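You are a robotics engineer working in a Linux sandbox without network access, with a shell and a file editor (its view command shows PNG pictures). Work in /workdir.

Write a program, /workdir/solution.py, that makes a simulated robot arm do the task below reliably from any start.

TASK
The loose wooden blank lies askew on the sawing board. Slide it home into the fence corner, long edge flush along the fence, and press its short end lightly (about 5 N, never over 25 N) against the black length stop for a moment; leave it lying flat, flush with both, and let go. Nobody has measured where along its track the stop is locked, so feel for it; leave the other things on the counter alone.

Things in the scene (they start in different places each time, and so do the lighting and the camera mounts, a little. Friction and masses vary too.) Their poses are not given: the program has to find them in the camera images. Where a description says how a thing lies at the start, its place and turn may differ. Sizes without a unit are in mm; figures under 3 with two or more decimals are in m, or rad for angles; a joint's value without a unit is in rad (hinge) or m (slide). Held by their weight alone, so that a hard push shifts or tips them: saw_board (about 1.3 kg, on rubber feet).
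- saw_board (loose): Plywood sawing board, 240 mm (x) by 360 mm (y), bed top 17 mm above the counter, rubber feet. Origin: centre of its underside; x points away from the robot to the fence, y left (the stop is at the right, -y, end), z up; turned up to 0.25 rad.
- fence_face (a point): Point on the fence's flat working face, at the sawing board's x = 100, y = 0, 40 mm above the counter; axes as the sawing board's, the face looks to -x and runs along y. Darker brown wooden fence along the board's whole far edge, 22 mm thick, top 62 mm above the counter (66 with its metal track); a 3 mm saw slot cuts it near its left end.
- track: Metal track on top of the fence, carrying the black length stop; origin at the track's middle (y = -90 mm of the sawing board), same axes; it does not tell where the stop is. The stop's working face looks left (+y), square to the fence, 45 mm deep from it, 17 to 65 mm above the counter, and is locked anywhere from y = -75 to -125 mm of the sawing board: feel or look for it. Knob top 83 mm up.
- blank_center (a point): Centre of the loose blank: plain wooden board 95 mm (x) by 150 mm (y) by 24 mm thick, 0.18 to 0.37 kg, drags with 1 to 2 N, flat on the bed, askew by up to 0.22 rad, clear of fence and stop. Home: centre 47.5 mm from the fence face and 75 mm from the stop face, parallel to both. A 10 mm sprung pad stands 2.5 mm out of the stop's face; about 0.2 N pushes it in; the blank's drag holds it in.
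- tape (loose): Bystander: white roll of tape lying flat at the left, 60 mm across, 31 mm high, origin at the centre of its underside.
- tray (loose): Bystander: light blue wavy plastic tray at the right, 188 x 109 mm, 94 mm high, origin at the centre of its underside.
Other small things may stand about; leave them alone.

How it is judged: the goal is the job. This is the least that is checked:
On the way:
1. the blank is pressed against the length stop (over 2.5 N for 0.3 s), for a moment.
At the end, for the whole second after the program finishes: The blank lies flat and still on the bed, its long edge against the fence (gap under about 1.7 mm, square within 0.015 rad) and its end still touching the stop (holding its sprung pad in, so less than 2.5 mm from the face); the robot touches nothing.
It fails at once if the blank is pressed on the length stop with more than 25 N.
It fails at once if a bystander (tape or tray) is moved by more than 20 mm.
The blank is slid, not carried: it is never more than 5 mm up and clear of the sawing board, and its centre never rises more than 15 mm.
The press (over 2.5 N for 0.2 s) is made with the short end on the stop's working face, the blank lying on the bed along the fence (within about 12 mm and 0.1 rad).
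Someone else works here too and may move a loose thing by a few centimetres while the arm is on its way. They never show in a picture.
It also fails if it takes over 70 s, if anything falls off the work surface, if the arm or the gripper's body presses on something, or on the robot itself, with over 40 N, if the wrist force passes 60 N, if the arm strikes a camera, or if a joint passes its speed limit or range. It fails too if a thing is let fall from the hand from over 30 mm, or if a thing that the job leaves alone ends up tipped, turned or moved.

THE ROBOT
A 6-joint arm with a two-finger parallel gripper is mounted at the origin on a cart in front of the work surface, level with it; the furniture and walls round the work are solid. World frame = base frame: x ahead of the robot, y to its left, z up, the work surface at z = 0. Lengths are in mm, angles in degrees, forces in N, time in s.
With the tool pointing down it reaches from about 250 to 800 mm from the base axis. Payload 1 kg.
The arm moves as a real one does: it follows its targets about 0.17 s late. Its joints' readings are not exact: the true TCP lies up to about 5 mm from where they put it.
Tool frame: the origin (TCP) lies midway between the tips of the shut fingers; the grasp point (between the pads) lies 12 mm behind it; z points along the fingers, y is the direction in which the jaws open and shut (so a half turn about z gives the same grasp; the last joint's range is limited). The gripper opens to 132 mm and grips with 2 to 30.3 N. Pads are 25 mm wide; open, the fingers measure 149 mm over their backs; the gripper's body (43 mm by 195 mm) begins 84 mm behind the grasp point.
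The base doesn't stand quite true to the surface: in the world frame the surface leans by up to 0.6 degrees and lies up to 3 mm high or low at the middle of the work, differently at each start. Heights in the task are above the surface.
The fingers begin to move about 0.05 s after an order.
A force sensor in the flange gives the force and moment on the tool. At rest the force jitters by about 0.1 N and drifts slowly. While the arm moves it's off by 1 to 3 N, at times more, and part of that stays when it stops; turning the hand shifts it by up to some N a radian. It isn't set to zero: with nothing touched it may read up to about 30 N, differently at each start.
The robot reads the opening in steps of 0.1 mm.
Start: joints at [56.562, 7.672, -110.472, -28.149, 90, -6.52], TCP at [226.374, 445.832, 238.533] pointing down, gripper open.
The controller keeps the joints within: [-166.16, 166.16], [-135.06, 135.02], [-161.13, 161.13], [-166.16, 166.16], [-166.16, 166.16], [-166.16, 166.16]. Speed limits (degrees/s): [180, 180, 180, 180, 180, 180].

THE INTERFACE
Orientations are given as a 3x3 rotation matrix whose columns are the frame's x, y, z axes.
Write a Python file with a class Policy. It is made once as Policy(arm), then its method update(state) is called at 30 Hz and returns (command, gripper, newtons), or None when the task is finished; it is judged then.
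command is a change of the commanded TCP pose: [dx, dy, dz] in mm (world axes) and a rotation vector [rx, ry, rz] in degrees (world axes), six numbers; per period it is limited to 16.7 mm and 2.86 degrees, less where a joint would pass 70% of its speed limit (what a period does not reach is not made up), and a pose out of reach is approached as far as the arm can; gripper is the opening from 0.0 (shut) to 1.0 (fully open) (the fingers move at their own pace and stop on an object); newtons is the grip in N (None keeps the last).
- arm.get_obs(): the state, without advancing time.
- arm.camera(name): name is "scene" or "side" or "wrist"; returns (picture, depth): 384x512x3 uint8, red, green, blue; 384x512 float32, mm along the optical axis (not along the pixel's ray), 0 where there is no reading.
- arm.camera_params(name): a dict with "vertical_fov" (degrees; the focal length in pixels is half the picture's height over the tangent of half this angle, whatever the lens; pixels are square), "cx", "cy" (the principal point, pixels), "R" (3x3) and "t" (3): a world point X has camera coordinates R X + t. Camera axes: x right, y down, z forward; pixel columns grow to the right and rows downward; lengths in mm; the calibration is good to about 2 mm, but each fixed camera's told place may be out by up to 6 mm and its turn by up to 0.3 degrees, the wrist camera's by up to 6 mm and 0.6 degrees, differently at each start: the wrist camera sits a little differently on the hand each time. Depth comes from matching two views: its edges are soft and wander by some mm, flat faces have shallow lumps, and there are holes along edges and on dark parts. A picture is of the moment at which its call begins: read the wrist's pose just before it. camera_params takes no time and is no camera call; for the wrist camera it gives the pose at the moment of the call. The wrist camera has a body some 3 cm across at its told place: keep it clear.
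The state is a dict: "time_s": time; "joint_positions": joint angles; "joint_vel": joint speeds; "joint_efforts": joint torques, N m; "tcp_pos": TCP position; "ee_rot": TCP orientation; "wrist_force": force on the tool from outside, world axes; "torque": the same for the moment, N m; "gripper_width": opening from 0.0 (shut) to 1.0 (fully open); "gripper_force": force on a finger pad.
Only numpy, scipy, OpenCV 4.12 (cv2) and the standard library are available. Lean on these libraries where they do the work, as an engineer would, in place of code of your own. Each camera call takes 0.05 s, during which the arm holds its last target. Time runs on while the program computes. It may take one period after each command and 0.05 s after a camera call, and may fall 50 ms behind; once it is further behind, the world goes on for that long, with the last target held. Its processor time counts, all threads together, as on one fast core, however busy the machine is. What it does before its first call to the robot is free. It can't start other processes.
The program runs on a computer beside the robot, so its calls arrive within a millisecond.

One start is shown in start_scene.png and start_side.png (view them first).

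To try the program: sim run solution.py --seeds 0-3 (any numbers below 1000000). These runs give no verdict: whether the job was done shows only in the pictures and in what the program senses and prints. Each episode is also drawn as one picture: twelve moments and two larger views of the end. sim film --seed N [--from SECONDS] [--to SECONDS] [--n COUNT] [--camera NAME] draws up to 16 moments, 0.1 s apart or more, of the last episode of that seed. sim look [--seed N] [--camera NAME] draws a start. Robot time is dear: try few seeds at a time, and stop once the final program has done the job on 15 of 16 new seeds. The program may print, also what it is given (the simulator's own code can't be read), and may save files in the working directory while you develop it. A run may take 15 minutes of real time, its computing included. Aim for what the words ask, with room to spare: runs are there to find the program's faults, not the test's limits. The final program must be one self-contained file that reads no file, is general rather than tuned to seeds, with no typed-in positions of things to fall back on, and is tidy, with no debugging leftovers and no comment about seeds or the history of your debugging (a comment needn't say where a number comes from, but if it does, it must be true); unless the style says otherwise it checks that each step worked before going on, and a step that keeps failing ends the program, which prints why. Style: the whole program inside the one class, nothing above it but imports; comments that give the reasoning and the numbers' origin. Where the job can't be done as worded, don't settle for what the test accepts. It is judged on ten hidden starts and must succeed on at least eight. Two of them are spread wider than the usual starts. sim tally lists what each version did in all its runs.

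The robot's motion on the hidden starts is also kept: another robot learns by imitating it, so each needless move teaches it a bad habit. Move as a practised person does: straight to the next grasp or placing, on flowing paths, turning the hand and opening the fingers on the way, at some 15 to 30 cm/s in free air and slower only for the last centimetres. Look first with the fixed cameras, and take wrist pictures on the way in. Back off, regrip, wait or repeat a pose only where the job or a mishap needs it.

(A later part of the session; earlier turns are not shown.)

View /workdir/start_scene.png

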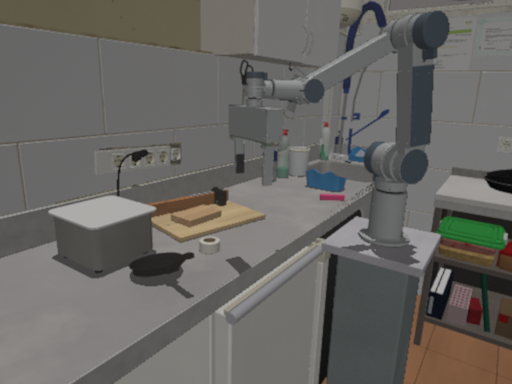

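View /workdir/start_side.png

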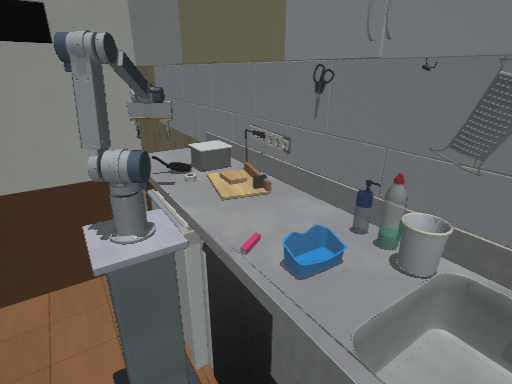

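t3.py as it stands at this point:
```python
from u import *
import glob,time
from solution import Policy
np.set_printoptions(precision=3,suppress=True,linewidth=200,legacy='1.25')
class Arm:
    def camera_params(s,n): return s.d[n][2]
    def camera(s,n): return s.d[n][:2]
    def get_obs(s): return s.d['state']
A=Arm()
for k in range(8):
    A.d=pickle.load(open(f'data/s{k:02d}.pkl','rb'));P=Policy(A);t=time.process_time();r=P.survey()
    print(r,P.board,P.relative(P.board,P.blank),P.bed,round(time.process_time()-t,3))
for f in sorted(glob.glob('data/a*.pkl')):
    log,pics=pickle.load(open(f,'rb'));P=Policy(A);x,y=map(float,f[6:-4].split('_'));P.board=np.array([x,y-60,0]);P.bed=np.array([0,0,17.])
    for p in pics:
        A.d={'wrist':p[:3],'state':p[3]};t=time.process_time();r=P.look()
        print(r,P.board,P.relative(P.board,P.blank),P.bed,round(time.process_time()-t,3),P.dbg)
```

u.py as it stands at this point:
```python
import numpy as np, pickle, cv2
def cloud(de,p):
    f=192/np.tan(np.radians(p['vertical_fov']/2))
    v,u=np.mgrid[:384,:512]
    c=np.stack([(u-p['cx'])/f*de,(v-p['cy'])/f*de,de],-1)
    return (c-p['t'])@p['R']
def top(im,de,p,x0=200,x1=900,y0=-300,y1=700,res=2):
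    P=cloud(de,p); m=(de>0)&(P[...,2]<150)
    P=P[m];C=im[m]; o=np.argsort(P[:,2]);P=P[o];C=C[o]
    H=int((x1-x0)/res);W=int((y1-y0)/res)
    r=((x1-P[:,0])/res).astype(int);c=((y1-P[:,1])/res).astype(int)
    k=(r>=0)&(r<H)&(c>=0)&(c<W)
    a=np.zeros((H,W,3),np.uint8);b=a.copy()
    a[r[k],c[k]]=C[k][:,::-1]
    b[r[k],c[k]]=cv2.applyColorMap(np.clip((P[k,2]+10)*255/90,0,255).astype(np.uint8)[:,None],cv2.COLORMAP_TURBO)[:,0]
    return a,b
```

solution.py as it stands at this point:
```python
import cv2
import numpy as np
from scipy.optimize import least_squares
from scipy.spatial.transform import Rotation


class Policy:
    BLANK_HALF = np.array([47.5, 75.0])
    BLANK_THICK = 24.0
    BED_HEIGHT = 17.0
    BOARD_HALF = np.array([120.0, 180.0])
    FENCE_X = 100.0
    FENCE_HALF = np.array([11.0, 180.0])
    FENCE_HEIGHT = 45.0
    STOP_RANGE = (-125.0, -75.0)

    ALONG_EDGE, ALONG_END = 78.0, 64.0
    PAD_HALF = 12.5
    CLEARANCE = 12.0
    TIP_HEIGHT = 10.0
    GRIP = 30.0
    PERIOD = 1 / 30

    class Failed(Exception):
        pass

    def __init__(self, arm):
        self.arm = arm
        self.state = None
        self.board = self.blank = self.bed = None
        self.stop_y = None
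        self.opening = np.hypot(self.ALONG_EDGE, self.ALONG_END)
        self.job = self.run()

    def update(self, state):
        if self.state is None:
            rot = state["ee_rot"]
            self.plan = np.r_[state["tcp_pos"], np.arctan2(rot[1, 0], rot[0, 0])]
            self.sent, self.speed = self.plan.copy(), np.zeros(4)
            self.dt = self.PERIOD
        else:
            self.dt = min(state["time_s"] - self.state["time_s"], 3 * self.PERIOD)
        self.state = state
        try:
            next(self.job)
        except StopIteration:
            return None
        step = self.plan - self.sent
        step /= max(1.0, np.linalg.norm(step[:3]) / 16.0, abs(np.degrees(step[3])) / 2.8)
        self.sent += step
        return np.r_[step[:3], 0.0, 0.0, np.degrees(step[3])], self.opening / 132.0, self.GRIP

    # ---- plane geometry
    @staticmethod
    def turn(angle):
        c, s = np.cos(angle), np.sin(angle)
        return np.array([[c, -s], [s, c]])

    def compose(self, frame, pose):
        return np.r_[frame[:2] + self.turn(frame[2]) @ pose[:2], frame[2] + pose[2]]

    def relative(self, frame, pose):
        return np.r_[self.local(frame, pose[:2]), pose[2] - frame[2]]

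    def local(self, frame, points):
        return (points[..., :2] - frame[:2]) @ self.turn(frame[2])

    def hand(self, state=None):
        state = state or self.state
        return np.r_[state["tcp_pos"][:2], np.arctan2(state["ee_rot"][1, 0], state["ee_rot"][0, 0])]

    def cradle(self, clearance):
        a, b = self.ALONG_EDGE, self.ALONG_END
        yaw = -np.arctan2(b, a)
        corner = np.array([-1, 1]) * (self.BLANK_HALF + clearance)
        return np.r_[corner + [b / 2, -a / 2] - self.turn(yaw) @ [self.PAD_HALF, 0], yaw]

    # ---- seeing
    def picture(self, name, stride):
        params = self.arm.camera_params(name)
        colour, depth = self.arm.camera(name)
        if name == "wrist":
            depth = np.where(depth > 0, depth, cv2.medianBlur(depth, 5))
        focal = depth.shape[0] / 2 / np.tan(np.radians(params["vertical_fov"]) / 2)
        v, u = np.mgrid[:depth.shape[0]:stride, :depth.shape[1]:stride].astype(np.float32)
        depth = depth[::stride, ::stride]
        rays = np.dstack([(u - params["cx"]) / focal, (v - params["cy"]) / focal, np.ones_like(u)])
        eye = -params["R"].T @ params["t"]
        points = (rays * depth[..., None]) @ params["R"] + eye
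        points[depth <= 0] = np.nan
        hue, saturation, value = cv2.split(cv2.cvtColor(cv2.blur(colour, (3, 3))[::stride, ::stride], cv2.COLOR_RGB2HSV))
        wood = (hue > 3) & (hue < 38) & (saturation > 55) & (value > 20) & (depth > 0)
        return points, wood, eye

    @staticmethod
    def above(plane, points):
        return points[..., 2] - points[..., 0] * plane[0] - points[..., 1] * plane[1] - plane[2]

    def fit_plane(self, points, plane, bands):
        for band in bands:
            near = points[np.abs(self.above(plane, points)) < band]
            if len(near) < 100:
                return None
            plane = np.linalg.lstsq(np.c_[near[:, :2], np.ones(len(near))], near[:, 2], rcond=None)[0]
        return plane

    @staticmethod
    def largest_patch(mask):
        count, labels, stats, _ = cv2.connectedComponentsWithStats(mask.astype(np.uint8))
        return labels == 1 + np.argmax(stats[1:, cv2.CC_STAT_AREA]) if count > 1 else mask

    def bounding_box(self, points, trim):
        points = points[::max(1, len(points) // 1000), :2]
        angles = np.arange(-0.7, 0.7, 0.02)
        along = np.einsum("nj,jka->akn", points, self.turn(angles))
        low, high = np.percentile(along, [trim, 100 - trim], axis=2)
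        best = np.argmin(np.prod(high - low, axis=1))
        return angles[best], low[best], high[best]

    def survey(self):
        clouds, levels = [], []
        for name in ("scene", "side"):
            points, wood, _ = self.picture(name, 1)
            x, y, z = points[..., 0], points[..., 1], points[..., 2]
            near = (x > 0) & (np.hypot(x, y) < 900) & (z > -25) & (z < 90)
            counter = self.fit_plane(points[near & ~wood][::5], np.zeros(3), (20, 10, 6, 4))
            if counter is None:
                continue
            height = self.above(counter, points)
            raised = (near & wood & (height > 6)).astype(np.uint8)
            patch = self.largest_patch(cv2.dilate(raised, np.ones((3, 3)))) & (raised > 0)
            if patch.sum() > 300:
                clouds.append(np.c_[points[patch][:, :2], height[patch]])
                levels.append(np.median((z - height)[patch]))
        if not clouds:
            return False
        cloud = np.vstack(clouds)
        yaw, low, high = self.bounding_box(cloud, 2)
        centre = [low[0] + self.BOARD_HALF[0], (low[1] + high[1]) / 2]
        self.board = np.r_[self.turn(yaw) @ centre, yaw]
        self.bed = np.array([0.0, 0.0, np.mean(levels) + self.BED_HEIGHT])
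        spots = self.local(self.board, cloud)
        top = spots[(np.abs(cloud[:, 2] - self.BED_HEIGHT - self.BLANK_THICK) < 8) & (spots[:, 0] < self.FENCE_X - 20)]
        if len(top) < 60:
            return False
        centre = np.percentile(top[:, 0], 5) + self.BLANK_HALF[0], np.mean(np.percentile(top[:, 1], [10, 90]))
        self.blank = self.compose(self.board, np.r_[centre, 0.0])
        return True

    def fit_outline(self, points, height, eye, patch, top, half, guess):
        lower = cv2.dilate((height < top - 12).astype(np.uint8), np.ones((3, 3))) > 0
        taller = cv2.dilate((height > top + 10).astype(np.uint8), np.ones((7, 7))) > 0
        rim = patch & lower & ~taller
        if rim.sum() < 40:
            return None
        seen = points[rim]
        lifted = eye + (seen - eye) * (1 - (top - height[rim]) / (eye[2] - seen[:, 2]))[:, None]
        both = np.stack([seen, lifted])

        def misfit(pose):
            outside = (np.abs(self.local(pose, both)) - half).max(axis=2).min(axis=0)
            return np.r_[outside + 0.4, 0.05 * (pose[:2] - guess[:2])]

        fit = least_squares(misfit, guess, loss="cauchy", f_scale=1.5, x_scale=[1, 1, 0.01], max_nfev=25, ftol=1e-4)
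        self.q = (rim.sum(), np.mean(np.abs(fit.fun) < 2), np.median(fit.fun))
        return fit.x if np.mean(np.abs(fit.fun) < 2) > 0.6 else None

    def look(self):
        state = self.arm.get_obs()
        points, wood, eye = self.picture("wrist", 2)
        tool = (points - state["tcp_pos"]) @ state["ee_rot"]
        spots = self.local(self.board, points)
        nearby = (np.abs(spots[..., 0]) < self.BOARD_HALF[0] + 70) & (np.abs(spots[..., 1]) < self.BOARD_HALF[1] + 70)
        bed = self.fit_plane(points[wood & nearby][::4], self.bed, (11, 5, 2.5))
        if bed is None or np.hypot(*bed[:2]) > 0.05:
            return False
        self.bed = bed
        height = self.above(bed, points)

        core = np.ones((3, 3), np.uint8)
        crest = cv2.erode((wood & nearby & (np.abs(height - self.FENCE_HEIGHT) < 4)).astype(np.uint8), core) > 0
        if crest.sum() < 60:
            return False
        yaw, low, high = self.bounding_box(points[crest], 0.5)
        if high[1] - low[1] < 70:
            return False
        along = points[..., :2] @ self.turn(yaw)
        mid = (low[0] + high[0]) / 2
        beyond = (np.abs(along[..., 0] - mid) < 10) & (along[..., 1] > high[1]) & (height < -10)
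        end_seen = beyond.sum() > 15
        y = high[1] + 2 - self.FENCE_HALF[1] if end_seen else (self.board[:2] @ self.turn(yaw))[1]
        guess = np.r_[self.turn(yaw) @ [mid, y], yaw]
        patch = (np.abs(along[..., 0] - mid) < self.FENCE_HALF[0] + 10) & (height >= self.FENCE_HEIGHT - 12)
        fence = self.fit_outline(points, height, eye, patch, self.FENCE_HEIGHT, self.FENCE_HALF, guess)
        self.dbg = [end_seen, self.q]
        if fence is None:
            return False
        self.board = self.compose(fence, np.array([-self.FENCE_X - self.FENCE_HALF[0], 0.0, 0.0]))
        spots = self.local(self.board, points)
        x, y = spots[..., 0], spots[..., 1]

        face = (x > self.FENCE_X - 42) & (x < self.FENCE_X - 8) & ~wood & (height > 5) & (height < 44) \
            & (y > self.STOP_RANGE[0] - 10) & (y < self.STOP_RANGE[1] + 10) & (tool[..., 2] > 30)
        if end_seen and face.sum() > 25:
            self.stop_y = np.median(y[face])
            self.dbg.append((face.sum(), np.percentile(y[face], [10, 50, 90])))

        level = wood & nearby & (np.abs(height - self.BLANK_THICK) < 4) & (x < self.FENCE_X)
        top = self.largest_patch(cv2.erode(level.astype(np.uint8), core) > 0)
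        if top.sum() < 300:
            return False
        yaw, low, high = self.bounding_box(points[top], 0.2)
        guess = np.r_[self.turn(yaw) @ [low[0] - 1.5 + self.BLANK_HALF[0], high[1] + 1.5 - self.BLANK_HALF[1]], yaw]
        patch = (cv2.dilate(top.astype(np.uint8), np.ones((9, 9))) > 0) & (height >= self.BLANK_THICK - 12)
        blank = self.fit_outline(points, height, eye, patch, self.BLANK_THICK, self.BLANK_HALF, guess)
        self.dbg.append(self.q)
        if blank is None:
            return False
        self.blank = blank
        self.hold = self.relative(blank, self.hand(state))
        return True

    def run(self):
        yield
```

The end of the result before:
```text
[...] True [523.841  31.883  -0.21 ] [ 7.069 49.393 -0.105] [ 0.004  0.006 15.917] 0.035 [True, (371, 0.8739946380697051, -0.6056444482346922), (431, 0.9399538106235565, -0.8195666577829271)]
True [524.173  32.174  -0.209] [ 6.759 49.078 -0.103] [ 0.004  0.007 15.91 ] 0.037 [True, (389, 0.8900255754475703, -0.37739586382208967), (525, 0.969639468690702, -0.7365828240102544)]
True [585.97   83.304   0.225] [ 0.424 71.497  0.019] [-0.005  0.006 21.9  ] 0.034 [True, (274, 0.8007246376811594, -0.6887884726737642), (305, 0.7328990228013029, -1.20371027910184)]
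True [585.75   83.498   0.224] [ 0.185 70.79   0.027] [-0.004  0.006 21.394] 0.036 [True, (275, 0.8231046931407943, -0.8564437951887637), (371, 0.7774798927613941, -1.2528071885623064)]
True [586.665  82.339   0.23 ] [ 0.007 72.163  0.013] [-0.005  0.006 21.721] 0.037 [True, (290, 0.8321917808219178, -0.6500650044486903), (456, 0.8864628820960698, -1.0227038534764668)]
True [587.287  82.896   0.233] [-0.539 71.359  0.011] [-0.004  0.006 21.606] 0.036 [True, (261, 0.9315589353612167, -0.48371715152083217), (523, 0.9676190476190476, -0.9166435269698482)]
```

```bash
cd /workdir; python3 - <<'E'
s=open('solution.py').read()
a=s.index('        lower = cv2.dilate((height < top - 12)'); b=s.index('        def misfit')
s=s[:a]+'''        level = top - 12
        clear = cv2.dilate((height > top + 10).astype(np.uint8), np.ones((5, 5))) == 0
        inner, outer = patch & clear & (height >= level), height < level
        crossings = []
        for axis, shift in ((0, 1), (0, -1), (1, 1), (1, -1)):
            rim = inner & np.roll(outer, shift, axis)
            rim[[0, -1]] = rim[:, [0, -1]] = False
            here = np.nonzero(rim)
            there = tuple(index - shift * (k == axis) for k, index in enumerate(here))
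            share = (height[here] - level) / (height[here] - height[there])
            crossings.append(points[here] + share[:, None] * (points[there] - points[here]))
        seen = np.vstack(crossings)
        if len(seen) < 50:
            return None
        lifted = eye + (seen - eye) * (1 - 12 / (eye[2] - seen[:, 2:]))
        both = np.stack([seen, lifted])

'''+s[b:]
s=s.replace('outside + 0.4,','outside,').replace("self.q = (rim.sum(), np.mean(np.abs(fit.fun) < 2), np.median(fit.fun))","self.q = np.array([len(seen), np.mean(np.abs(fit.fun) < 2), np.median(fit.fun)]); self.edges.append((self.local(fit.x,both),half))").replace("        self.stop_y = None\n","        self.stop_y = None\n        self.edges = []\n")
open('solution.py','w').write(s)
E
cat >> t3.py <<'E'
out=[]
for i in range(0,8,2):
    a=np.zeros((1000,500,3),np.uint8)
    for (pts,half),ox in zip(P.edges[i:i+2],(400,180)):
        cv2.rectangle(a,(int(ox-3*half[0]),int(600-3*half[1])),(int(ox+3*half[0]),int(600+3*half[1])),(120,120,120))
        for k,c in ((0,(0,0,255)),(1,(0,255,0))):
            for q in pts[k]: cv2.circle(a,(int(ox+3*q[0]),int(600-3*q[1])),1,c,-1)
    out.append(a)
cv2.imwrite('pics/e.png',np.hstack(out))
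E
OMP_NUM_THREADS=1 OPENBLAS_NUM_THREADS=1 python3 t3.py | tail -12
```

View /workdir/pics/e.png

```text
True [465.815 -64.591  -0.241] [10.422 62.474  0.011] [ 0.012  0.014 17.8  ] 0.043 [True, array([333.   ,   0.896,  -0.673]), (87, array([-84.053, -82.714, -81.22 ])), array([304.   ,   1.   ,  -0.208])]
True [465.153 -65.364  -0.242] [10.581 63.12   0.014] [ 0.011  0.014 18.011] 0.037 [True, array([366.   ,   0.891,  -0.566]), array([372.   ,   1.   ,  -0.309])]
True [465.08  -66.034  -0.237] [10.6   63.154  0.016] [ 0.011  0.014 18.011] 0.038 [True, array([386.   ,   0.866,  -0.777]), array([454.  ,   1.  ,  -0.31])]
True [464.723 -66.781  -0.239] [10.537 63.642  0.016] [ 0.011  0.014 18.053] 0.035 [True, array([414.   ,   0.837,  -0.607]), array([540.   ,   1.   ,  -0.265])]
True [523.916  32.486  -0.211] [ 6.451 48.294 -0.104] [ 0.005  0.006 15.583] 0.037 [True, array([336.   ,   0.893,  -0.691]), (49, array([-94.608, -93.627, -91.689])), array([296.   ,   1.   ,  -0.099])]
True [524.018  32.129  -0.213] [ 6.504 49.252 -0.102] [ 0.005  0.006 15.792] 0.038 [True, array([346.   ,   0.917,  -0.557]), array([358.   ,   1.   ,  -0.028])]
True [524.215  32.489  -0.21 ] [ 6.775 48.73  -0.103] [ 0.004  0.006 15.917] 0.037 [True, array([377.   ,   0.876,  -0.681]), array([436.   ,   1.   ,  -0.215])]
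True [524.553  32.371  -0.209] [ 6.394 48.855 -0.103] [ 0.004  0.007 15.91 ] 0.045 [True, array([385.   ,   0.891,  -0.487]), array([530.   ,   1.   ,  -0.276])]
True [586.093  83.949   0.225] [ 0.082 70.842  0.018] [-0.005  0.006 21.9  ] 0.043 [True, array([282.   ,   0.873,  -0.539]), array([312.  ,   1.  ,  -0.21])]
True [586.06   84.023   0.225] [-0.082 70.338  0.025] [-0.004  0.006 21.394] 0.046 [True, array([284.   ,   0.853,  -0.79 ]), array([376.   ,   1.   ,  -0.418])]
True [586.97   82.946   0.231] [-0.336 71.686  0.013] [-0.005  0.006 21.721] 0.039 [True, array([304.   ,   0.814,  -0.642]), array([462. ,   1. ,  -0.4])]
True [588.066  83.054   0.236] [-1.117 71.451  0.008] [-0.004  0.006 21.606] 0.042 [True, array([262.   ,   0.913,  -0.569]), array([525.   ,   1.   ,  -0.451])]
```

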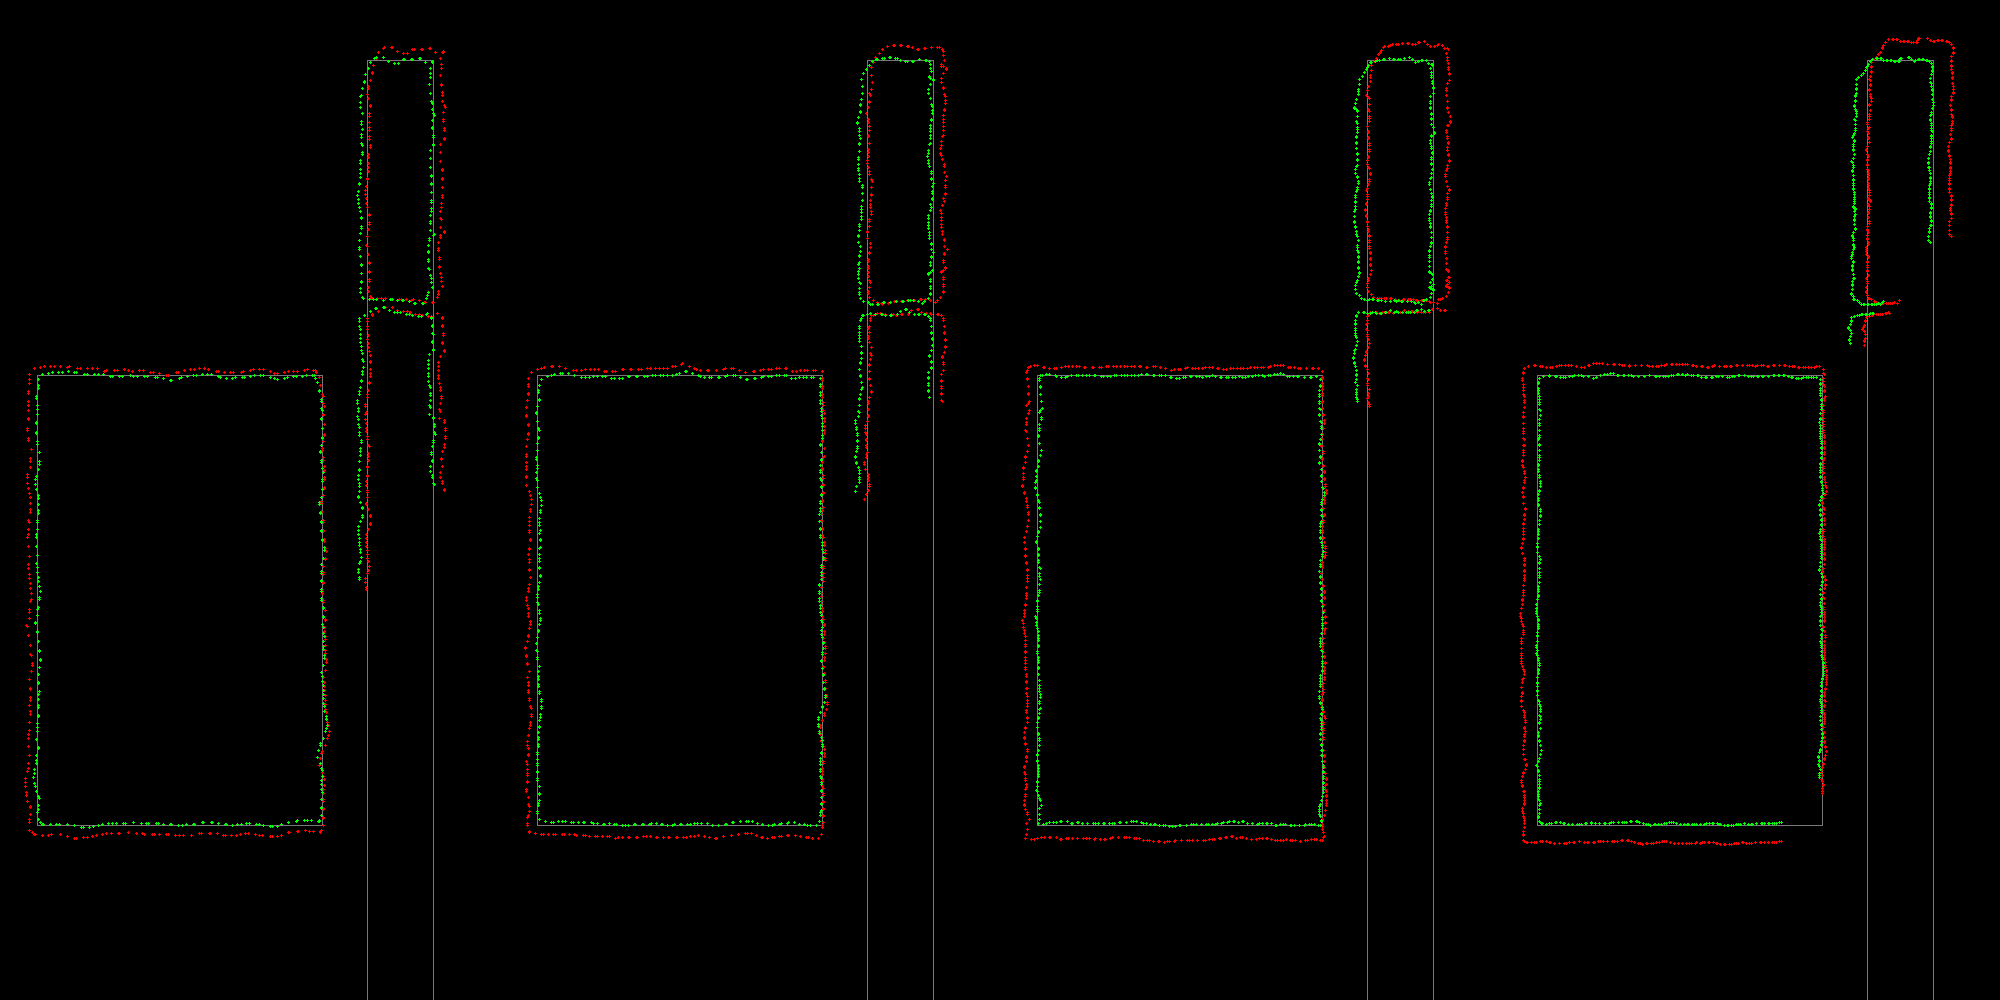

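```bash
cd /workdir; python3 - <<'E'
s=open('solution.py').read()
a=s.index('    def fit_outline')
s=s[:a]+'''    @staticmethod
    def outline(points, height, eye, patch, top, drop):
        level = top - drop
        clear = cv2.dilate((height > top + 10).astype(np.uint8), np.ones((5, 5))) == 0
        inner, outer = patch & clear & (height >= level), height < level
        crossings = []
        for axis, shift in ((0, 1), (0, -1), (1, 1), (1, -1)):
            rim = inner & np.roll(outer, shift, axis)
            rim[[0, -1]] = rim[:, [0, -1]] = False
            here = np.nonzero(rim)
            there = tuple(index - shift * (k == axis) for k, index in enumerate(here))
            share = (height[here] - level) / (height[here] - height[there])
            crossings.append(points[here] + share[:, None] * (points[there] - points[here]))
        seen = np.vstack(crossings)
        return np.stack([seen, eye + (seen - eye) * (1 - drop / (eye[2] - seen[:, 2:]))])

    def fit_boxes(self, boxes, guess):
        def misfit(pose):
            gaps = [(np.abs(self.local(pose, edge) - centre) - half).max(axis=2).min(axis=0)
                    for edge, centre, half in boxes]
            return np.r_[np.concatenate(gaps), 0.05 * (pose[:2] - guess[:2])]

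        if boxes[0][0].shape[1] < 50:
            return None
        fit = least_squares(misfit, guess, loss="cauchy", f_scale=1.5, x_scale=[1, 1, 0.01], max_nfev=20, ftol=1e-4)
        self.dbg.append((len(fit.fun), round(np.mean(np.abs(fit.fun) < 2), 2)))
        return fit.x if np.mean(np.abs(fit.fun) < 2) > 0.6 else None

    def find_board(self, points, height, wood, eye, anew):
        guess = self.board
        if anew:
            crest = cv2.erode((wood & (np.abs(height - self.FENCE_HEIGHT) < 4)).astype(np.uint8), None) > 0
            if crest.sum() < 60:
                return None
            yaw, low, high = self.bounding_box(points[crest], 0.5)
            if high[1] - low[1] < 50:
                return None
            origin = [(low[0] + high[0]) / 2 - self.FENCE_X - self.FENCE_HALF[0], high[1] + 3 - self.FENCE_HALF[1]]
            guess = np.r_[self.turn(yaw) @ origin, yaw]
        spots = self.local(guess, points)
        fence_centre = np.array([self.FENCE_X + self.FENCE_HALF[0], 0.0])
        on_fence = (np.abs(spots - fence_centre) < self.FENCE_HALF + 8).all(axis=2)
        on_bed = (np.abs(spots) < self.BOARD_HALF + 15).all(axis=2) & (spots[..., 0] < self.FENCE_X - 10)
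        return self.fit_boxes(
            [(self.outline(points, height, eye, on_fence, self.FENCE_HEIGHT, 12), fence_centre, self.FENCE_HALF),
             (self.outline(points, height, eye, on_bed, 0, 8), 0, self.BOARD_HALF)], guess)

    def find_blank(self, points, height, wood, eye):
        level = wood & (np.abs(height - self.BLANK_THICK) < 4)
        top = self.largest_patch(cv2.erode(level.astype(np.uint8), None) > 0)
        if top.sum() < 300:
            return None
        yaw, low, high = self.bounding_box(points[top], 0.2)
        guess = np.r_[self.turn(yaw) @ [low[0] - 2 + self.BLANK_HALF[0], high[1] + 2 - self.BLANK_HALF[1]], yaw]
        patch = cv2.dilate(top.astype(np.uint8), np.ones((9, 9))) > 0
        return self.fit_boxes([(self.outline(points, height, eye, patch, self.BLANK_THICK, 12), 0, self.BLANK_HALF)], guess)

    def look(self, anew):
        self.dbg = []
        state = self.arm.get_obs()
        points, wood, eye = self.picture("wrist", 2)
        nearby = (np.abs(self.local(self.board, points)) < self.BOARD_HALF + 70).all(axis=2)
        wood &= nearby
        bed = self.fit_plane(points[wood][::4], self.bed, (11, 5, 2.5))
        if bed is None or np.hypot(*bed[:2]) > 0.05:
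            return False
        height = self.above(bed, points)
        board = self.find_board(points, height, wood, eye, anew) if anew else self.board
        blank = self.find_blank(points, height, wood, eye)
        if board is None or blank is None:
            return False
        self.board, self.blank = board, blank
        self.hold = self.relative(blank, self.hand(state))
        if anew:
            self.bed = bed
            x, y = np.moveaxis(self.local(board, points), 2, 0)
            face = (np.abs(x - self.FENCE_X + 25) < 17) & ~wood & (height > 5) & (height < 44) \\
                & (y > self.STOP_RANGE[0] - 10) & (y < self.STOP_RANGE[1] + 10)
            if face.sum() > 25:
                self.stop_y = np.median(y[face])
                self.dbg.append((face.sum(), np.percentile(y[face], [10, 50, 90])))
        return True

    # ---- moving
    def steer(self, axes, goal, top_speed, accel):
        gap = np.atleast_1d(goal - self.plan[axes])
        distance = np.linalg.norm(gap)
        wanted = gap / max(distance, 1e-9) * min(top_speed, np.sqrt(1.2 * accel * distance), distance / 0.1)
        change = wanted - self.speed[axes]
        self.speed[axes] += change / max(1.0, np.linalg.norm(change) / (accel * self.dt))
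        self.plan[axes] += self.speed[axes] * self.dt

    def bed_z(self, xy):
        return self.bed @ [xy[0], xy[1], 1.0]

    def force(self):
        f = self.state["wrist_force"] - self.zero
        return -self.turn(self.board[2]).T @ f[:2]

    def approach(self):
        XY, Z, YAW = slice(0, 2), slice(2, 3), slice(3, 4)
        cruise = self.plan[2]
        goal = self.compose(self.blank, self.cradle(self.CLEARANCE))
        turn_rate = min(1.3, abs(goal[2] - self.plan[3]) / (np.linalg.norm(goal[:2] - self.plan[:2]) / 280 + 0.5))
        looked = -1.0
        while True:
            now, tcp = self.state["time_s"], self.state["tcp_pos"]
            top = self.bed_z(goal) + self.BLANK_THICK
            if np.linalg.norm(goal[:2] - tcp[:2]) < 150 and tcp[2] > top + 5 and now > looked + 0.3:
                self.look(True)
                looked = now
            goal = self.compose(self.blank, self.cradle(self.CLEARANCE))
            off = np.linalg.norm(goal[:2] - self.plan[:2]) + 100 * abs(goal[2] - self.plan[3])
            low = self.bed_z(goal) + self.TIP_HEIGHT
            self.steer(XY, goal[:2], 280, 800)
            self.steer(YAW, goal[2], turn_rate, 4)
            self.steer(Z, low if off < 4 else min(cruise, top + 20 + 1.5 * off), np.interp(self.plan[2] - top, [10, 70], [70, 220]), 900)
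            if tcp[2] < low + 2.5:
                return
            yield

    def run(self):
        XY, Z, YAW = slice(0, 2), slice(2, 3), slice(3, 4)
        self.survey()
        yield from self.approach()
        self.zero = self.state["wrist_force"].copy()
        self.hold = self.cradle(0)
        stop = self.stop_y if self.stop_y is not None else self.STOP_RANGE[1]
        near = np.array([self.FENCE_X - self.BLANK_HALF[0] - 7, stop + self.BLANK_HALF[1] + 14, 0])
        seat = self.compose(self.blank, self.cradle(-4))
        while np.linalg.norm(seat[:2] - self.plan[:2]) > 6:
            self.steer(XY, seat[:2], 50, 400)
            yield
        looked = self.state["time_s"]
        while True:
            if self.state["time_s"] > looked + 0.4:
                looked = self.state["time_s"]
                self.look(False)
            goal = self.compose(self.board, self.compose(near, self.hold))
            self.steer(XY, goal[:2], 70, 400)
            self.steer(YAW, goal[2], 0.3, 2)
            self.steer(Z, self.bed_z(self.plan) + self.TIP_HEIGHT, 20, 400)
            if np.linalg.norm(goal[:2] - self.plan[:2]) < 0.5:
                break
            yield
        for _ in range(12): yield
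        self.look(False)
        for d, f in (([1, 0], 4), ([0, -1], 8)):
            for _ in range(200):
                if self.force() @ d > f: break
                self.plan[:2] += self.turn(self.board[2]) @ d * 5 * self.dt
                yield
            for _ in range(20): yield
            self.look(False)
        for _ in range(20):
            self.plan[:2] += self.turn(self.board[2]) @ [-1, 1] * 10 * self.dt
            yield
        for _ in range(40):
            self.steer(Z, 130, 150, 600)
            yield
        self.look(False)
'''
s=s.replace("        self.edges = []\n","")
open('solution.py','w').write(s)
E
cat > tail.py <<'E'

import pickle, time
Base=Policy
class Spy:
    def __init__(s,arm): s.a=arm; s.pics=[]
    def get_obs(s): return s.a.get_obs()
    def camera_params(s,n): return s.a.camera_params(n)
    def camera(s,n):
        st=s.a.get_obs();p=s.a.camera_params(n);r=s.a.camera(n);s.pics.append((n,r[0],r[1],p,st));return r
class Policy(Base):
    def __init__(s,arm):
        super().__init__(Spy(arm)); s.log=[]; np.set_printoptions(precision=3,suppress=True,linewidth=200,legacy='1.25')
    def look(s,*a,**k):
        t=time.process_time();r=super().look(*a,**k)
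        print(f"{s.state['time_s']:.2f} z{s.state['tcp_pos'][2]:.0f}",r,s.board,s.relative(s.board,s.blank),None if s.stop_y is None else round(s.stop_y,1),getattr(s,'hold',None),f"{time.process_time()-t:.3f}",getattr(s,'dbg',''))
        return r
    def update(s,st):
        r=super().update(st)
        s.log.append((st,s.sent.copy(),None if s.board is None else s.board.copy(),getattr(s,'zero',None)))
        if r is None:
            n=f'/workdir/data/r{int(s.log[1][2][0])}_{int(s.log[1][2][1])}.pkl';print(n);pickle.dump((s.log,s.arm.pics),open(n,'wb'))
        return r
E
cat > show.py <<'E'
from u import *
import sys
np.set_printoptions(precision=2,suppress=True,linewidth=200)
log,pics=pickle.load(open(sys.argv[1],'rb'));t0,t1,k=float(sys.argv[2]),float(sys.argv[3]),int(sys.argv[4])
b=log[-1][2];c,s=np.cos(b[2]),np.sin(b[2]);R=np.array([[c,-s,0],[s,c,0],[0,0,1]]);o=np.r_[b[:2],0]
for st,p,_,z in log[::k]:
  if t0<=st['time_s']<=t1:
    z=log[-1][3] if z is None else z
    print(f"{st['time_s']:.2f}",(st['tcp_pos']-o)@R,(p[:3]-st['tcp_pos'])@R,'F',-(st['wrist_force']-z)@R,f"yaw {np.arctan2(st['ee_rot'][1,0],st['ee_rot'][0,0])-b[2]:.3f} w {st['gripper_width']*132:.1f} g {st['gripper_force']:.2f}")
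E
cat solution.py tail.py > dev.py; sim run dev.py --seeds 2
```

```text
seed 2: ran (16.25 s)
  peaks (forces smoothed over 0.04 s; joint_speed as a share of its limit): {'wrist_N': 15.4, 'joint_speed': 0.33}
  printed:
    1.37 z239 False [529.418  31.962  -0.2  ] [ 8.177 44.353  0.   ] None None 0.038 [(283, 1.0)]
    1.68 z238 True [524.078  30.557  -0.213] [ 5.434 47.156 -0.1  ] -95.2 [-90.706  82.254   0.063] 0.052 [(371, 0.94), (250, 1.0), (209, array([-96.469, -95.196, -93.54 ]))]
    2.00 z198 True [524.303  32.47   -0.209] [ 6.069 46.96  -0.099] -95.1 [-41.046  59.117  -0.255] 0.059 [(590, 0.89), (290, 1.0), (152, array([-96.713, -95.108, -93.671]))]
    2.32 z129 True [524.656  33.918  -0.21 ] [ 6.304 47.324 -0.102] -95.1 [-35.319  54.931  -0.546] 0.055 [(662, 0.9), (420, 1.0)]
    2.63 z74 True [524.902  34.299  -0.212] [ 6.156 47.599 -0.098] -95.1 [-34.902  54.486  -0.68 ] 0.048 [(682, 0.89), (503, 1.0)]
    4.08 z30 True [524.902  34.299  -0.212] [14.    36.635 -0.085] -95.1 [-21.875  39.893  -0.638] 0.033 [(593, 0.98)]
    4.50 z30 True [524.902  34.299  -0.212] [32.794 13.664 -0.01 ] -95.1 [-21.9    39.844  -0.637] 0.038 [(596, 0.98)]
    5.05 z30 True [524.902  34.299  -0.212] [45.246 -4.854 -0.   ] -95.1 [-21.913  39.762  -0.637] 0.038 [(590, 0.99)]
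    7.60 z29 True [524.902  34.299  -0.212] [53.693 -5.28  -0.001] -95.1 [-21.78   39.969  -0.637] 0.033 [(382, 0.97)]
    12.85 z29 True [524.902  34.299  -0.212] [ 57.165 -24.586   0.002] -95.1 [-22.004  39.546  -0.636] 0.031 [(332, 0.96)]
    14.90 z130 True [524.902  34.299  -0.212] [ 54.207 -25.192   0.033] -95.1 [-27.357  44.811  -0.67 ] 0.038 [(294, 0.99)]
    /workdir/data/r529_31.pkl
seed 2 drawn, picture: /workdir/pics/film_12_2.png
1 run
```

```bash
cd /workdir; python3 show.py data/r529_31.pkl 2.5 15 3
```

View /workdir/pics/film_12_2.png

```text
2.50 [-24.22 104.86  94.51] [ -1.13   1.35 -33.04] F [ 0.5  -0.05  0.5 ] yaw -0.748 w 100.8 g 0.00
2.60 [-23.14 105.28  78.92] [ -2.2    0.98 -25.8 ] F [ 0.07 -0.1  -0.18] yaw -0.773 w 100.8 g 0.00
2.75 [-23.52 105.13  61.45] [ -1.82   1.73 -18.83] F [ 0.09 -1.6   1.  ] yaw -0.787 w 100.8 g 0.00
2.85 [-23.17 105.99  54.21] [ -2.17   0.9  -18.59] F [ 1.26 -0.44  0.68] yaw -0.788 w 100.8 g 0.00
2.95 [-23.88 106.74  45.35] [ -1.46   0.16 -14.31] F [ 0.5  -0.13  0.73] yaw -0.787 w 100.8 g 0.00
3.05 [-24.75 107.04  37.54] [-0.59 -0.13 -7.86] F [0.47 0.65 0.37] yaw -0.786 w 100.8 g 0.00
3.15 [-25.14 107.21  33.02] [-0.2  -0.3  -3.74] F [-0.44 -0.43  0.17] yaw -0.786 w 100.8 g 0.00
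3.25 [-25.07 107.4   31.36] [ 0.01 -0.84 -2.21] F [0. 0. 0.] yaw -0.786 w 100.8 g 0.00
3.35 [-24.97 107.49  30.83] [ 2.38 -3.93 -1.68] F [-0.48 -0.01 -0.35] yaw -0.786 w 100.8 g 0.00
3.45 [-25.12 107.43  30.3 ] [ 5.7  -7.74 -1.14] F [ 0.03 -0.35  0.  ] yaw -0.784 w 100.8 g 0.00
3.55 [-24.54 105.6   29.5 ] [ 8.29 -9.77 -0.34] F [ 0.04 -0.55 -0.16] yaw -0.781 w 100.8 g 0.00
3.65 [-21.62 101.44  29.2 ] [ 8.65 -9.91 -0.08] F [ 0.57 -0.24  0.57] yaw -0.782 w 100.8 g 0.00
3.75 [-17.2   97.    29.66] [  7.92 -11.41  -0.63] F [ 1.65 -0.8  -0.16] yaw -0.783 w 100.8 g 0.00
3.85 [-13.03  91.81  29.89] [  7.44 -12.18  -0.92] F [ 0.83 -1.04 -0.76] yaw -0.775 w 100.8 g 0.00
3.95 [-9.3  86.08 29.83] [  7.39 -12.4   -0.89] F [ 1.16 -1.42  0.08] yaw -0.756 w 100.8 g 0.35
4.05 [-5.63 80.22 29.79] [  7.42 -12.48  -0.89] F [-0.52 -0.78  0.55] yaw -0.731 w 100.8 g 0.43
4.20 [-0.38 71.83 29.75] [  7.85 -12.93  -0.92] F [ 2.1  -1.65 -0.5 ] yaw -0.703 w 100.8 g 0.42
4.30 [ 3.   66.51 29.7 ] [  8.26 -13.49  -0.9 ] F [ 0.4  -1.67  0.22] yaw -0.681 w 100.8 g 0.45
4.40 [ 7.26 59.99 29.69] [  7.79 -12.86  -0.92] F [ 0.36 -1.83  0.01] yaw -0.660 w 100.8 g 0.42
4.50 [11.29 53.72 29.65] [  7.53 -12.49  -0.92] F [ 2.25 -2.62 -0.23] yaw -0.647 w 100.8 g 0.42
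4.65 [16.51 45.66 29.62] [  6.86 -11.57  -0.94] F [ 0.71 -0.9   0.1 ] yaw -0.640 w 100.8 g 0.44
4.75 [20.06 40.18 29.6 ] [ 3.31 -6.08 -0.93] F [ 0.46 -1.51  0.85] yaw -0.638 w 100.8 g 0.37
4.85 [22.6  36.23 29.59] [ 0.77 -2.14 -0.91] F [ 0.19 -1.32  0.86] yaw -0.639 w 100.8 g 0.35
4.95 [23.28 35.03 29.56] [ 0.09 -0.93 -0.89] F [ 0.62 -1.23  0.5 ] yaw -0.638 w 100.8 g 0.39
5.05 [23.35 34.92 29.57] [ 0.19 -0.82 -0.89] F [ 0.79 -1.31  0.46] yaw -0.637 w 100.8 g 0.39
5.20 [23.39 34.92 29.55] [ 0.89 -0.82 -0.88] F [ 0.96 -1.27  0.55] yaw -0.637 w 100.8 g 0.44
5.30 [23.73 34.88 29.5 ] [ 1.06 -0.79 -0.83] F [ 1.43 -1.    0.35] yaw -0.637 w 101.0 g 0.52
5.40 [24.4  34.71 29.54] [ 0.89 -0.61 -0.87] F [ 1.74 -0.9   0.05] yaw -0.637 w 101.0 g 0.47
5.50 [24.95 34.63 29.53] [ 0.83 -0.53 -0.86] F [ 2.02 -0.5   0.12] yaw -0.638 w 101.0 g 0.48
5.60 [25.47 34.6  29.54] [ 0.82 -0.51 -0.87] F [ 1.93 -0.76  0.19] yaw -0.638 w 101.0 g 0.48
5.70 [25.98 34.61 29.56] [ 0.8  -0.51 -0.89] F [ 1.55 -0.41 -0.17] yaw -0.638 w 101.0 g 0.47
5.80 [26.5  34.59 29.57] [ 0.79 -0.5  -0.89] F [ 1.61 -0.23 -0.15] yaw -0.638 w 101.0 g 0.46
5.90 [27.   34.61 29.57] [ 0.79 -0.51 -0.9 ] F [ 1.94 -0.33 -0.15] yaw -0.637 w 101.0 g 0.46
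6.00 [27.51 34.62 29.58] [ 0.78 -0.52 -0.9 ] F [ 1.84 -0.41  0.05] yaw -0.637 w 101.0 g 0.46
6.10 [28.01 34.63 29.58] [ 0.78 -0.53 -0.91] F [ 1.79 -0.8   0.32] yaw -0.637 w 101.0 g 0.45
6.20 [28.51 34.63 29.59] [ 0.77 -0.54 -0.92] F [ 1.26 -0.74  0.38] yaw -0.637 w 101.0 g 0.45
6.30 [29.02 34.64 29.59] [ 0.77 -0.54 -0.92] F [ 0.66 -0.09  0.7 ] yaw -0.637 w 101.0 g 0.45
6.40 [29.52 34.64 29.6 ] [ 0.77 -0.55 -0.92] F [1.2  0.05 0.68] yaw -0.637 w 101.0 g 0.45
6.50 [30.02 34.65 29.6 ] [ 0.76 -0.55 -0.93] F [1.63 0.26 1.08] yaw -0.637 w 101.0 g 0.45
6.60 [30.52 34.64 29.6 ] [ 0.76 -0.55 -0.93] F [1.87 0.34 0.97] yaw -0.637 w 101.0 g 0.45
6.70 [31.02 34.64 29.61] [ 0.76 -0.55 -0.93] F [ 1.36 -0.07  1.05] yaw -0.637 w 101.0 g 0.45
6.80 [31.52 34.65 29.6 ] [ 0.77 -0.55 -0.93] F [ 1.19 -0.32  1.08] yaw -0.637 w 101.0 g 0.62
6.90 [31.72 34.68 29.45] [ 1.06 -0.58 -0.78] F [ 3.49 -0.44 -0.85] yaw -0.638 w 101.0 g 1.57
7.00 [31.86 34.69 29.34] [ 0.92 -0.6  -0.66] F [ 6.47 -0.25 -3.59] yaw -0.638 w 101.0 g 3.07
7.10 [31.92 34.7  29.28] [ 0.86 -0.6  -0.61] F [ 8.28  0.13 -5.01] yaw -0.638 w 101.0 g 3.82
7.20 [31.93 34.7  29.27] [ 0.85 -0.6  -0.59] F [ 8.5   0.25 -5.45] yaw -0.638 w 101.0 g 3.98
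7.30 [31.94 34.7  29.26] [ 0.85 -0.61 -0.59] F [ 8.69  0.08 -5.46] yaw -0.638 w 101.0 g 4.04
7.40 [31.94 34.71 29.26] [ 0.85 -0.61 -0.59] F [ 8.87  0.18 -5.61] yaw -0.638 w 101.0 g 4.06
7.50 [31.94 34.7  29.26] [ 0.85 -0.61 -0.59] F [ 8.84  0.18 -5.61] yaw -0.638 w 101.0 g 4.06
7.60 [31.94 34.7  29.26] [ 0.85 -0.77 -0.59] F [ 8.94  0.   -5.56] yaw -0.638 w 101.0 g 4.06
7.75 [31.94 34.71 29.26] [ 0.84 -1.53 -0.59] F [ 9.01  0.07 -5.4 ] yaw -0.638 w 101.0 g 4.07
7.85 [31.97 34.63 29.26] [ 0.81 -1.95 -0.59] F [ 9.59 -1.91 -5.83] yaw -0.638 w 101.0 g 4.41
7.95 [32.05 34.53 29.29] [ 0.73 -2.35 -0.61] F [ 7.95 -2.88 -4.79] yaw -0.637 w 101.0 g 3.72
8.05 [32.08 34.5  29.29] [ 0.71 -2.82 -0.62] F [ 8.72 -3.89 -5.82] yaw -0.637 w 101.0 g 4.26
8.15 [32.21 34.2  29.31] [ 0.58 -3.02 -0.64] F [ 7.42 -4.02 -4.95] yaw -0.637 w 101.0 g 3.64
8.25 [32.34 33.9  29.33] [ 0.44 -3.22 -0.65] F [ 7.21 -3.86 -4.55] yaw -0.636 w 101.0 g 3.29
8.35 [32.49 33.44 29.32] [ 0.3  -3.26 -0.65] F [ 6.97 -3.99 -4.44] yaw -0.636 w 101.0 g 3.31
8.45 [32.62 32.98 29.31] [ 0.16 -3.3  -0.63] F [ 7.01 -4.2  -4.54] yaw -0.636 w 101.0 g 3.62
8.55 [32.76 32.5  29.3 ] [ 0.02 -3.32 -0.62] F [ 8.1  -4.39 -4.81] yaw -0.637 w 101.0 g 3.97
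8.65 [32.92 32.01 29.3 ] [-0.14 -3.33 -0.63] F [ 7.76 -4.01 -4.91] yaw -0.637 w 101.0 g 3.94
8.75 [33.08 31.53 29.3 ] [-0.3  -3.35 -0.63] F [ 7.53 -3.92 -4.17] yaw -0.636 w 101.0 g 3.80
8.85 [33.25 31.05 29.3 ] [-0.46 -3.37 -0.63] F [ 7.06 -3.88 -4.49] yaw -0.636 w 101.0 g 3.65
8.95 [33.46 30.59 29.34] [-0.68 -3.41 -0.66] F [ 6.3  -3.8  -2.79] yaw -0.636 w 101.0 g 3.34
9.05 [33.66 30.01 29.35] [-0.88 -3.33 -0.67] F [ 6.24 -3.49 -2.84] yaw -0.636 w 101.0 g 3.31
9.15 [33.84 29.48 29.36] [-1.05 -3.3  -0.68] F [ 6.05 -3.24 -2.68] yaw -0.637 w 101.0 g 3.22
9.25 [33.86 29.04 29.3 ] [-1.08 -3.36 -0.63] F [ 6.71 -3.93 -4.04] yaw -0.637 w 101.0 g 3.50
9.35 [33.88 28.71 29.26] [-1.09 -3.53 -0.59] F [ 7.32 -4.59 -5.54] yaw -0.636 w 101.0 g 3.80
9.45 [33.88 28.37 29.21] [-1.1  -3.69 -0.53] F [ 7.9  -4.62 -6.12] yaw -0.636 w 101.0 g 4.01
9.55 [33.9  27.98 29.15] [-1.11 -3.8  -0.48] F [ 8.43 -4.59 -6.88] yaw -0.636 w 101.0 g 4.31
9.65 [33.9  27.67 29.1 ] [-1.12 -3.99 -0.43] F [ 8.52 -4.87 -7.91] yaw -0.636 w 101.0 g 4.61
9.75 [33.91 27.33 29.05] [-1.13 -4.15 -0.38] F [ 9.05 -5.56 -9.06] yaw -0.636 w 101.0 g 4.97
9.85 [33.92 27.01 29.01] [-1.14 -4.33 -0.33] F [ 9.74 -5.98 -9.8 ] yaw -0.636 w 101.0 g 5.31
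9.95 [34.1  26.4  28.99] [-1.32 -4.22 -0.32] F [ 8.23 -5.22 -7.55] yaw -0.636 w 101.0 g 4.76
10.05 [34.21 25.88 28.97] [-1.42 -4.2  -0.3 ] F [ 8.14 -5.33 -8.79] yaw -0.636 w 101.0 g 4.87
10.15 [34.28 25.45 28.94] [-1.49 -4.27 -0.27] F [ 7.95 -5.2  -8.02] yaw -0.635 w 101.0 g 4.96
10.25 [34.3  25.03 28.89] [-1.51 -4.35 -0.22] F [ 8.49 -5.38 -9.44] yaw -0.635 w 101.0 g 5.32
10.35 [34.3  24.62 28.82] [-1.51 -4.44 -0.14] F [ 8.76 -6.08 -9.82] yaw -0.635 w 101.0 g 5.58
10.45 [34.3  24.27 28.79] [-1.52 -4.59 -0.11] F [ 8.46 -5.99 -9.48] yaw -0.635 w 101.0 g 5.69
10.55 [34.29 23.64 28.79] [-1.5  -4.46 -0.12] F [ 8.05 -5.52 -8.73] yaw -0.635 w 101.0 g 5.41
10.65 [34.3  23.09 28.79] [-1.52 -4.41 -0.12] F [ 7.79 -5.74 -8.83] yaw -0.635 w 101.0 g 5.44
10.75 [34.31 22.58 28.79] [-1.53 -4.4  -0.11] F [ 7.5  -5.92 -8.66] yaw -0.635 w 101.0 g 5.42
10.85 [34.32 22.07 28.78] [-1.53 -4.39 -0.11] F [ 7.68 -5.31 -8.91] yaw -0.635 w 101.0 g 5.40
10.95 [34.32 21.55 28.78] [-1.54 -4.37 -0.11] F [ 7.39 -5.26 -8.69] yaw -0.635 w 101.0 g 5.38
11.05 [34.33 21.05 28.78] [-1.54 -4.37 -0.1 ] F [ 7.34 -5.37 -8.8 ] yaw -0.635 w 101.0 g 5.37
11.15 [34.34 20.55 28.77] [-1.55 -4.37 -0.1 ] F [ 7.41 -5.68 -8.62] yaw -0.635 w 101.0 g 5.35
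11.25 [34.34 20.04 28.77] [-1.55 -4.36 -0.1 ] F [ 7.83 -5.67 -8.95] yaw -0.635 w 101.0 g 5.34
11.35 [34.35 19.53 28.77] [-1.56 -4.35 -0.09] F [ 7.45 -5.46 -9.19] yaw -0.635 w 101.0 g 5.32
11.45 [34.35 19.03 28.77] [-1.56 -4.35 -0.09] F [ 7.78 -5.24 -9.17] yaw -0.635 w 101.0 g 5.30
11.55 [34.35 18.78 28.79] [-1.56 -4.6  -0.12] F [ 7.25 -6.94 -8.75] yaw -0.635 w 101.0 g 5.49
11.65 [34.39 18.64 28.84] [-1.61 -4.96 -0.16] F [ 5.11 -6.44 -6.7 ] yaw -0.635 w 101.0 g 4.81
11.75 [34.64 18.05 28.87] [-1.85 -4.87 -0.19] F [ 2.72 -7.01 -4.6 ] yaw -0.634 w 101.0 g 4.52
11.85 [34.81 17.48 28.87] [-2.02 -4.8  -0.2 ] F [ 1.83 -7.19 -4.4 ] yaw -0.634 w 101.0 g 4.40
11.95 [34.91 16.97 28.85] [-2.13 -4.79 -0.18] F [ 1.63 -7.31 -4.58] yaw -0.634 w 101.0 g 4.50
12.05 [35.01 16.51 28.84] [-2.22 -4.83 -0.16] F [ 1.1  -7.44 -4.41] yaw -0.634 w 101.0 g 4.50
12.15 [35.1  16.03 28.81] [-2.31 -4.85 -0.14] F [ 1.17 -7.99 -4.11] yaw -0.634 w 101.0 g 4.59
12.25 [35.08 15.51 28.84] [-2.3  -4.33 -0.17] F [ 0.64 -7.51 -2.88] yaw -0.634 w 101.0 g 4.39
12.35 [35.07 15.1  28.84] [-2.28 -3.92 -0.16] F [ 0.1  -7.27 -2.82] yaw -0.634 w 101.0 g 4.31
12.45 [35.09 14.96 28.83] [-2.3  -3.78 -0.16] F [ 0.31 -7.35 -2.77] yaw -0.634 w 101.0 g 4.32
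12.55 [35.1  14.93 28.84] [-2.31 -3.75 -0.17] F [ 0.36 -7.12 -2.62] yaw -0.634 w 101.0 g 4.32
12.65 [35.1  14.92 28.84] [-2.31 -3.74 -0.17] F [ 0.46 -7.24 -2.66] yaw -0.634 w 101.0 g 4.32
12.75 [35.09 14.92 28.84] [-2.31 -3.74 -0.16] F [ 0.39 -7.32 -2.64] yaw -0.634 w 101.0 g 4.32
12.85 [35.09 14.92 28.84] [-2.64 -3.41 -0.16] F [ 0.5  -7.24 -2.81] yaw -0.634 w 101.0 g 4.32
13.00 [35.09 14.92 28.83] [-4.14 -1.91 -0.16] F [ 0.13 -7.17 -2.7 ] yaw -0.634 w 101.0 g 4.32
13.10 [34.68 14.85 28.83] [-4.73 -0.84 -0.16] F [-1.37 -7.46 -1.07] yaw -0.634 w 101.0 g 3.99
13.20 [34.04 14.73 28.81] [-5.09  0.28 -0.13] F [-1.09 -6.98 -0.48] yaw -0.634 w 101.0 g 3.41
13.30 [33.39 14.6  28.81] [-5.44  1.41 -0.13] F [-0.87 -7.09 -0.96] yaw -0.636 w 101.0 g 3.32
13.40 [32.6  14.74 28.78] [-5.64  2.27 -0.11] F [-1.18 -3.79 -1.2 ] yaw -0.638 w 101.0 g 2.08
13.50 [31.28 14.97 28.81] [-5.33  3.05 -0.14] F [-1.   -2.7  -1.35] yaw -0.640 w 101.0 g 1.36
13.60 [28.61 15.35 28.49] [-2.99  3.    2.17] F [-0.07  0.01  0.83] yaw -0.640 w 101.0 g 0.05
13.70 [26.36 16.44 28.6 ] [-0.74  1.91 10.04] F [-0.56 -0.04  1.57] yaw -0.640 w 100.8 g 0.00
13.80 [26.29 17.53 32.76] [-0.67  0.82 19.54] F [-0.31  0.06  1.67] yaw -0.639 w 100.8 g 0.00
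13.90 [25.89 18.05 41.45] [-0.27  0.3  25.85] F [-0.14 -0.65  0.93] yaw -0.638 w 100.8 g 0.00
14.00 [25.43 18.25 54.25] [ 0.19  0.09 28.05] F [0.98 0.64 1.39] yaw -0.638 w 100.8 g 0.00
14.10 [24.05 18.06 67.7 ] [ 1.57  0.28 29.6 ] F [-0.52 -0.16  1.07] yaw -0.638 w 100.8 g 0.00
14.20 [23.41 17.96 81.92] [ 2.21  0.39 29.37] F [ 0.74 -0.1   0.82] yaw -0.638 w 100.8 g 0.00
14.30 [23.74 18.02 96.84] [ 1.88  0.32 24.79] F [ 0.06 -1.7   0.36] yaw -0.638 w 100.8 g 0.00
14.40 [ 24.03  18.09 110.21] [ 1.6   0.26 17.22] F [-0.21  0.09  0.79] yaw -0.638 w 100.8 g 0.00
14.50 [ 24.36  18.19 120.36] [1.26 0.16 8.88] F [0.22 0.3  1.01] yaw -0.638 w 100.8 g 0.00
14.60 [ 25.1   18.39 126.4 ] [ 0.52 -0.05  3.37] F [ 0.36 -1.16  0.15] yaw -0.637 w 100.8 g 0.00
14.70 [ 25.27  18.47 128.71] [ 0.35 -0.12  1.23] F [-0.27 -0.13  1.1 ] yaw -0.638 w 100.8 g 0.00
14.80 [ 25.26  18.59 129.47] [ 0.36 -0.25  0.51] F [ 0.49 -0.27  1.72] yaw -0.638 w 100.8 g 0.00
14.90 [ 25.39  18.69 129.96] [ 0.23 -0.35  0.03] F [ 0.23 -0.27  1.36] yaw -0.637 w 100.8 g 0.00
```

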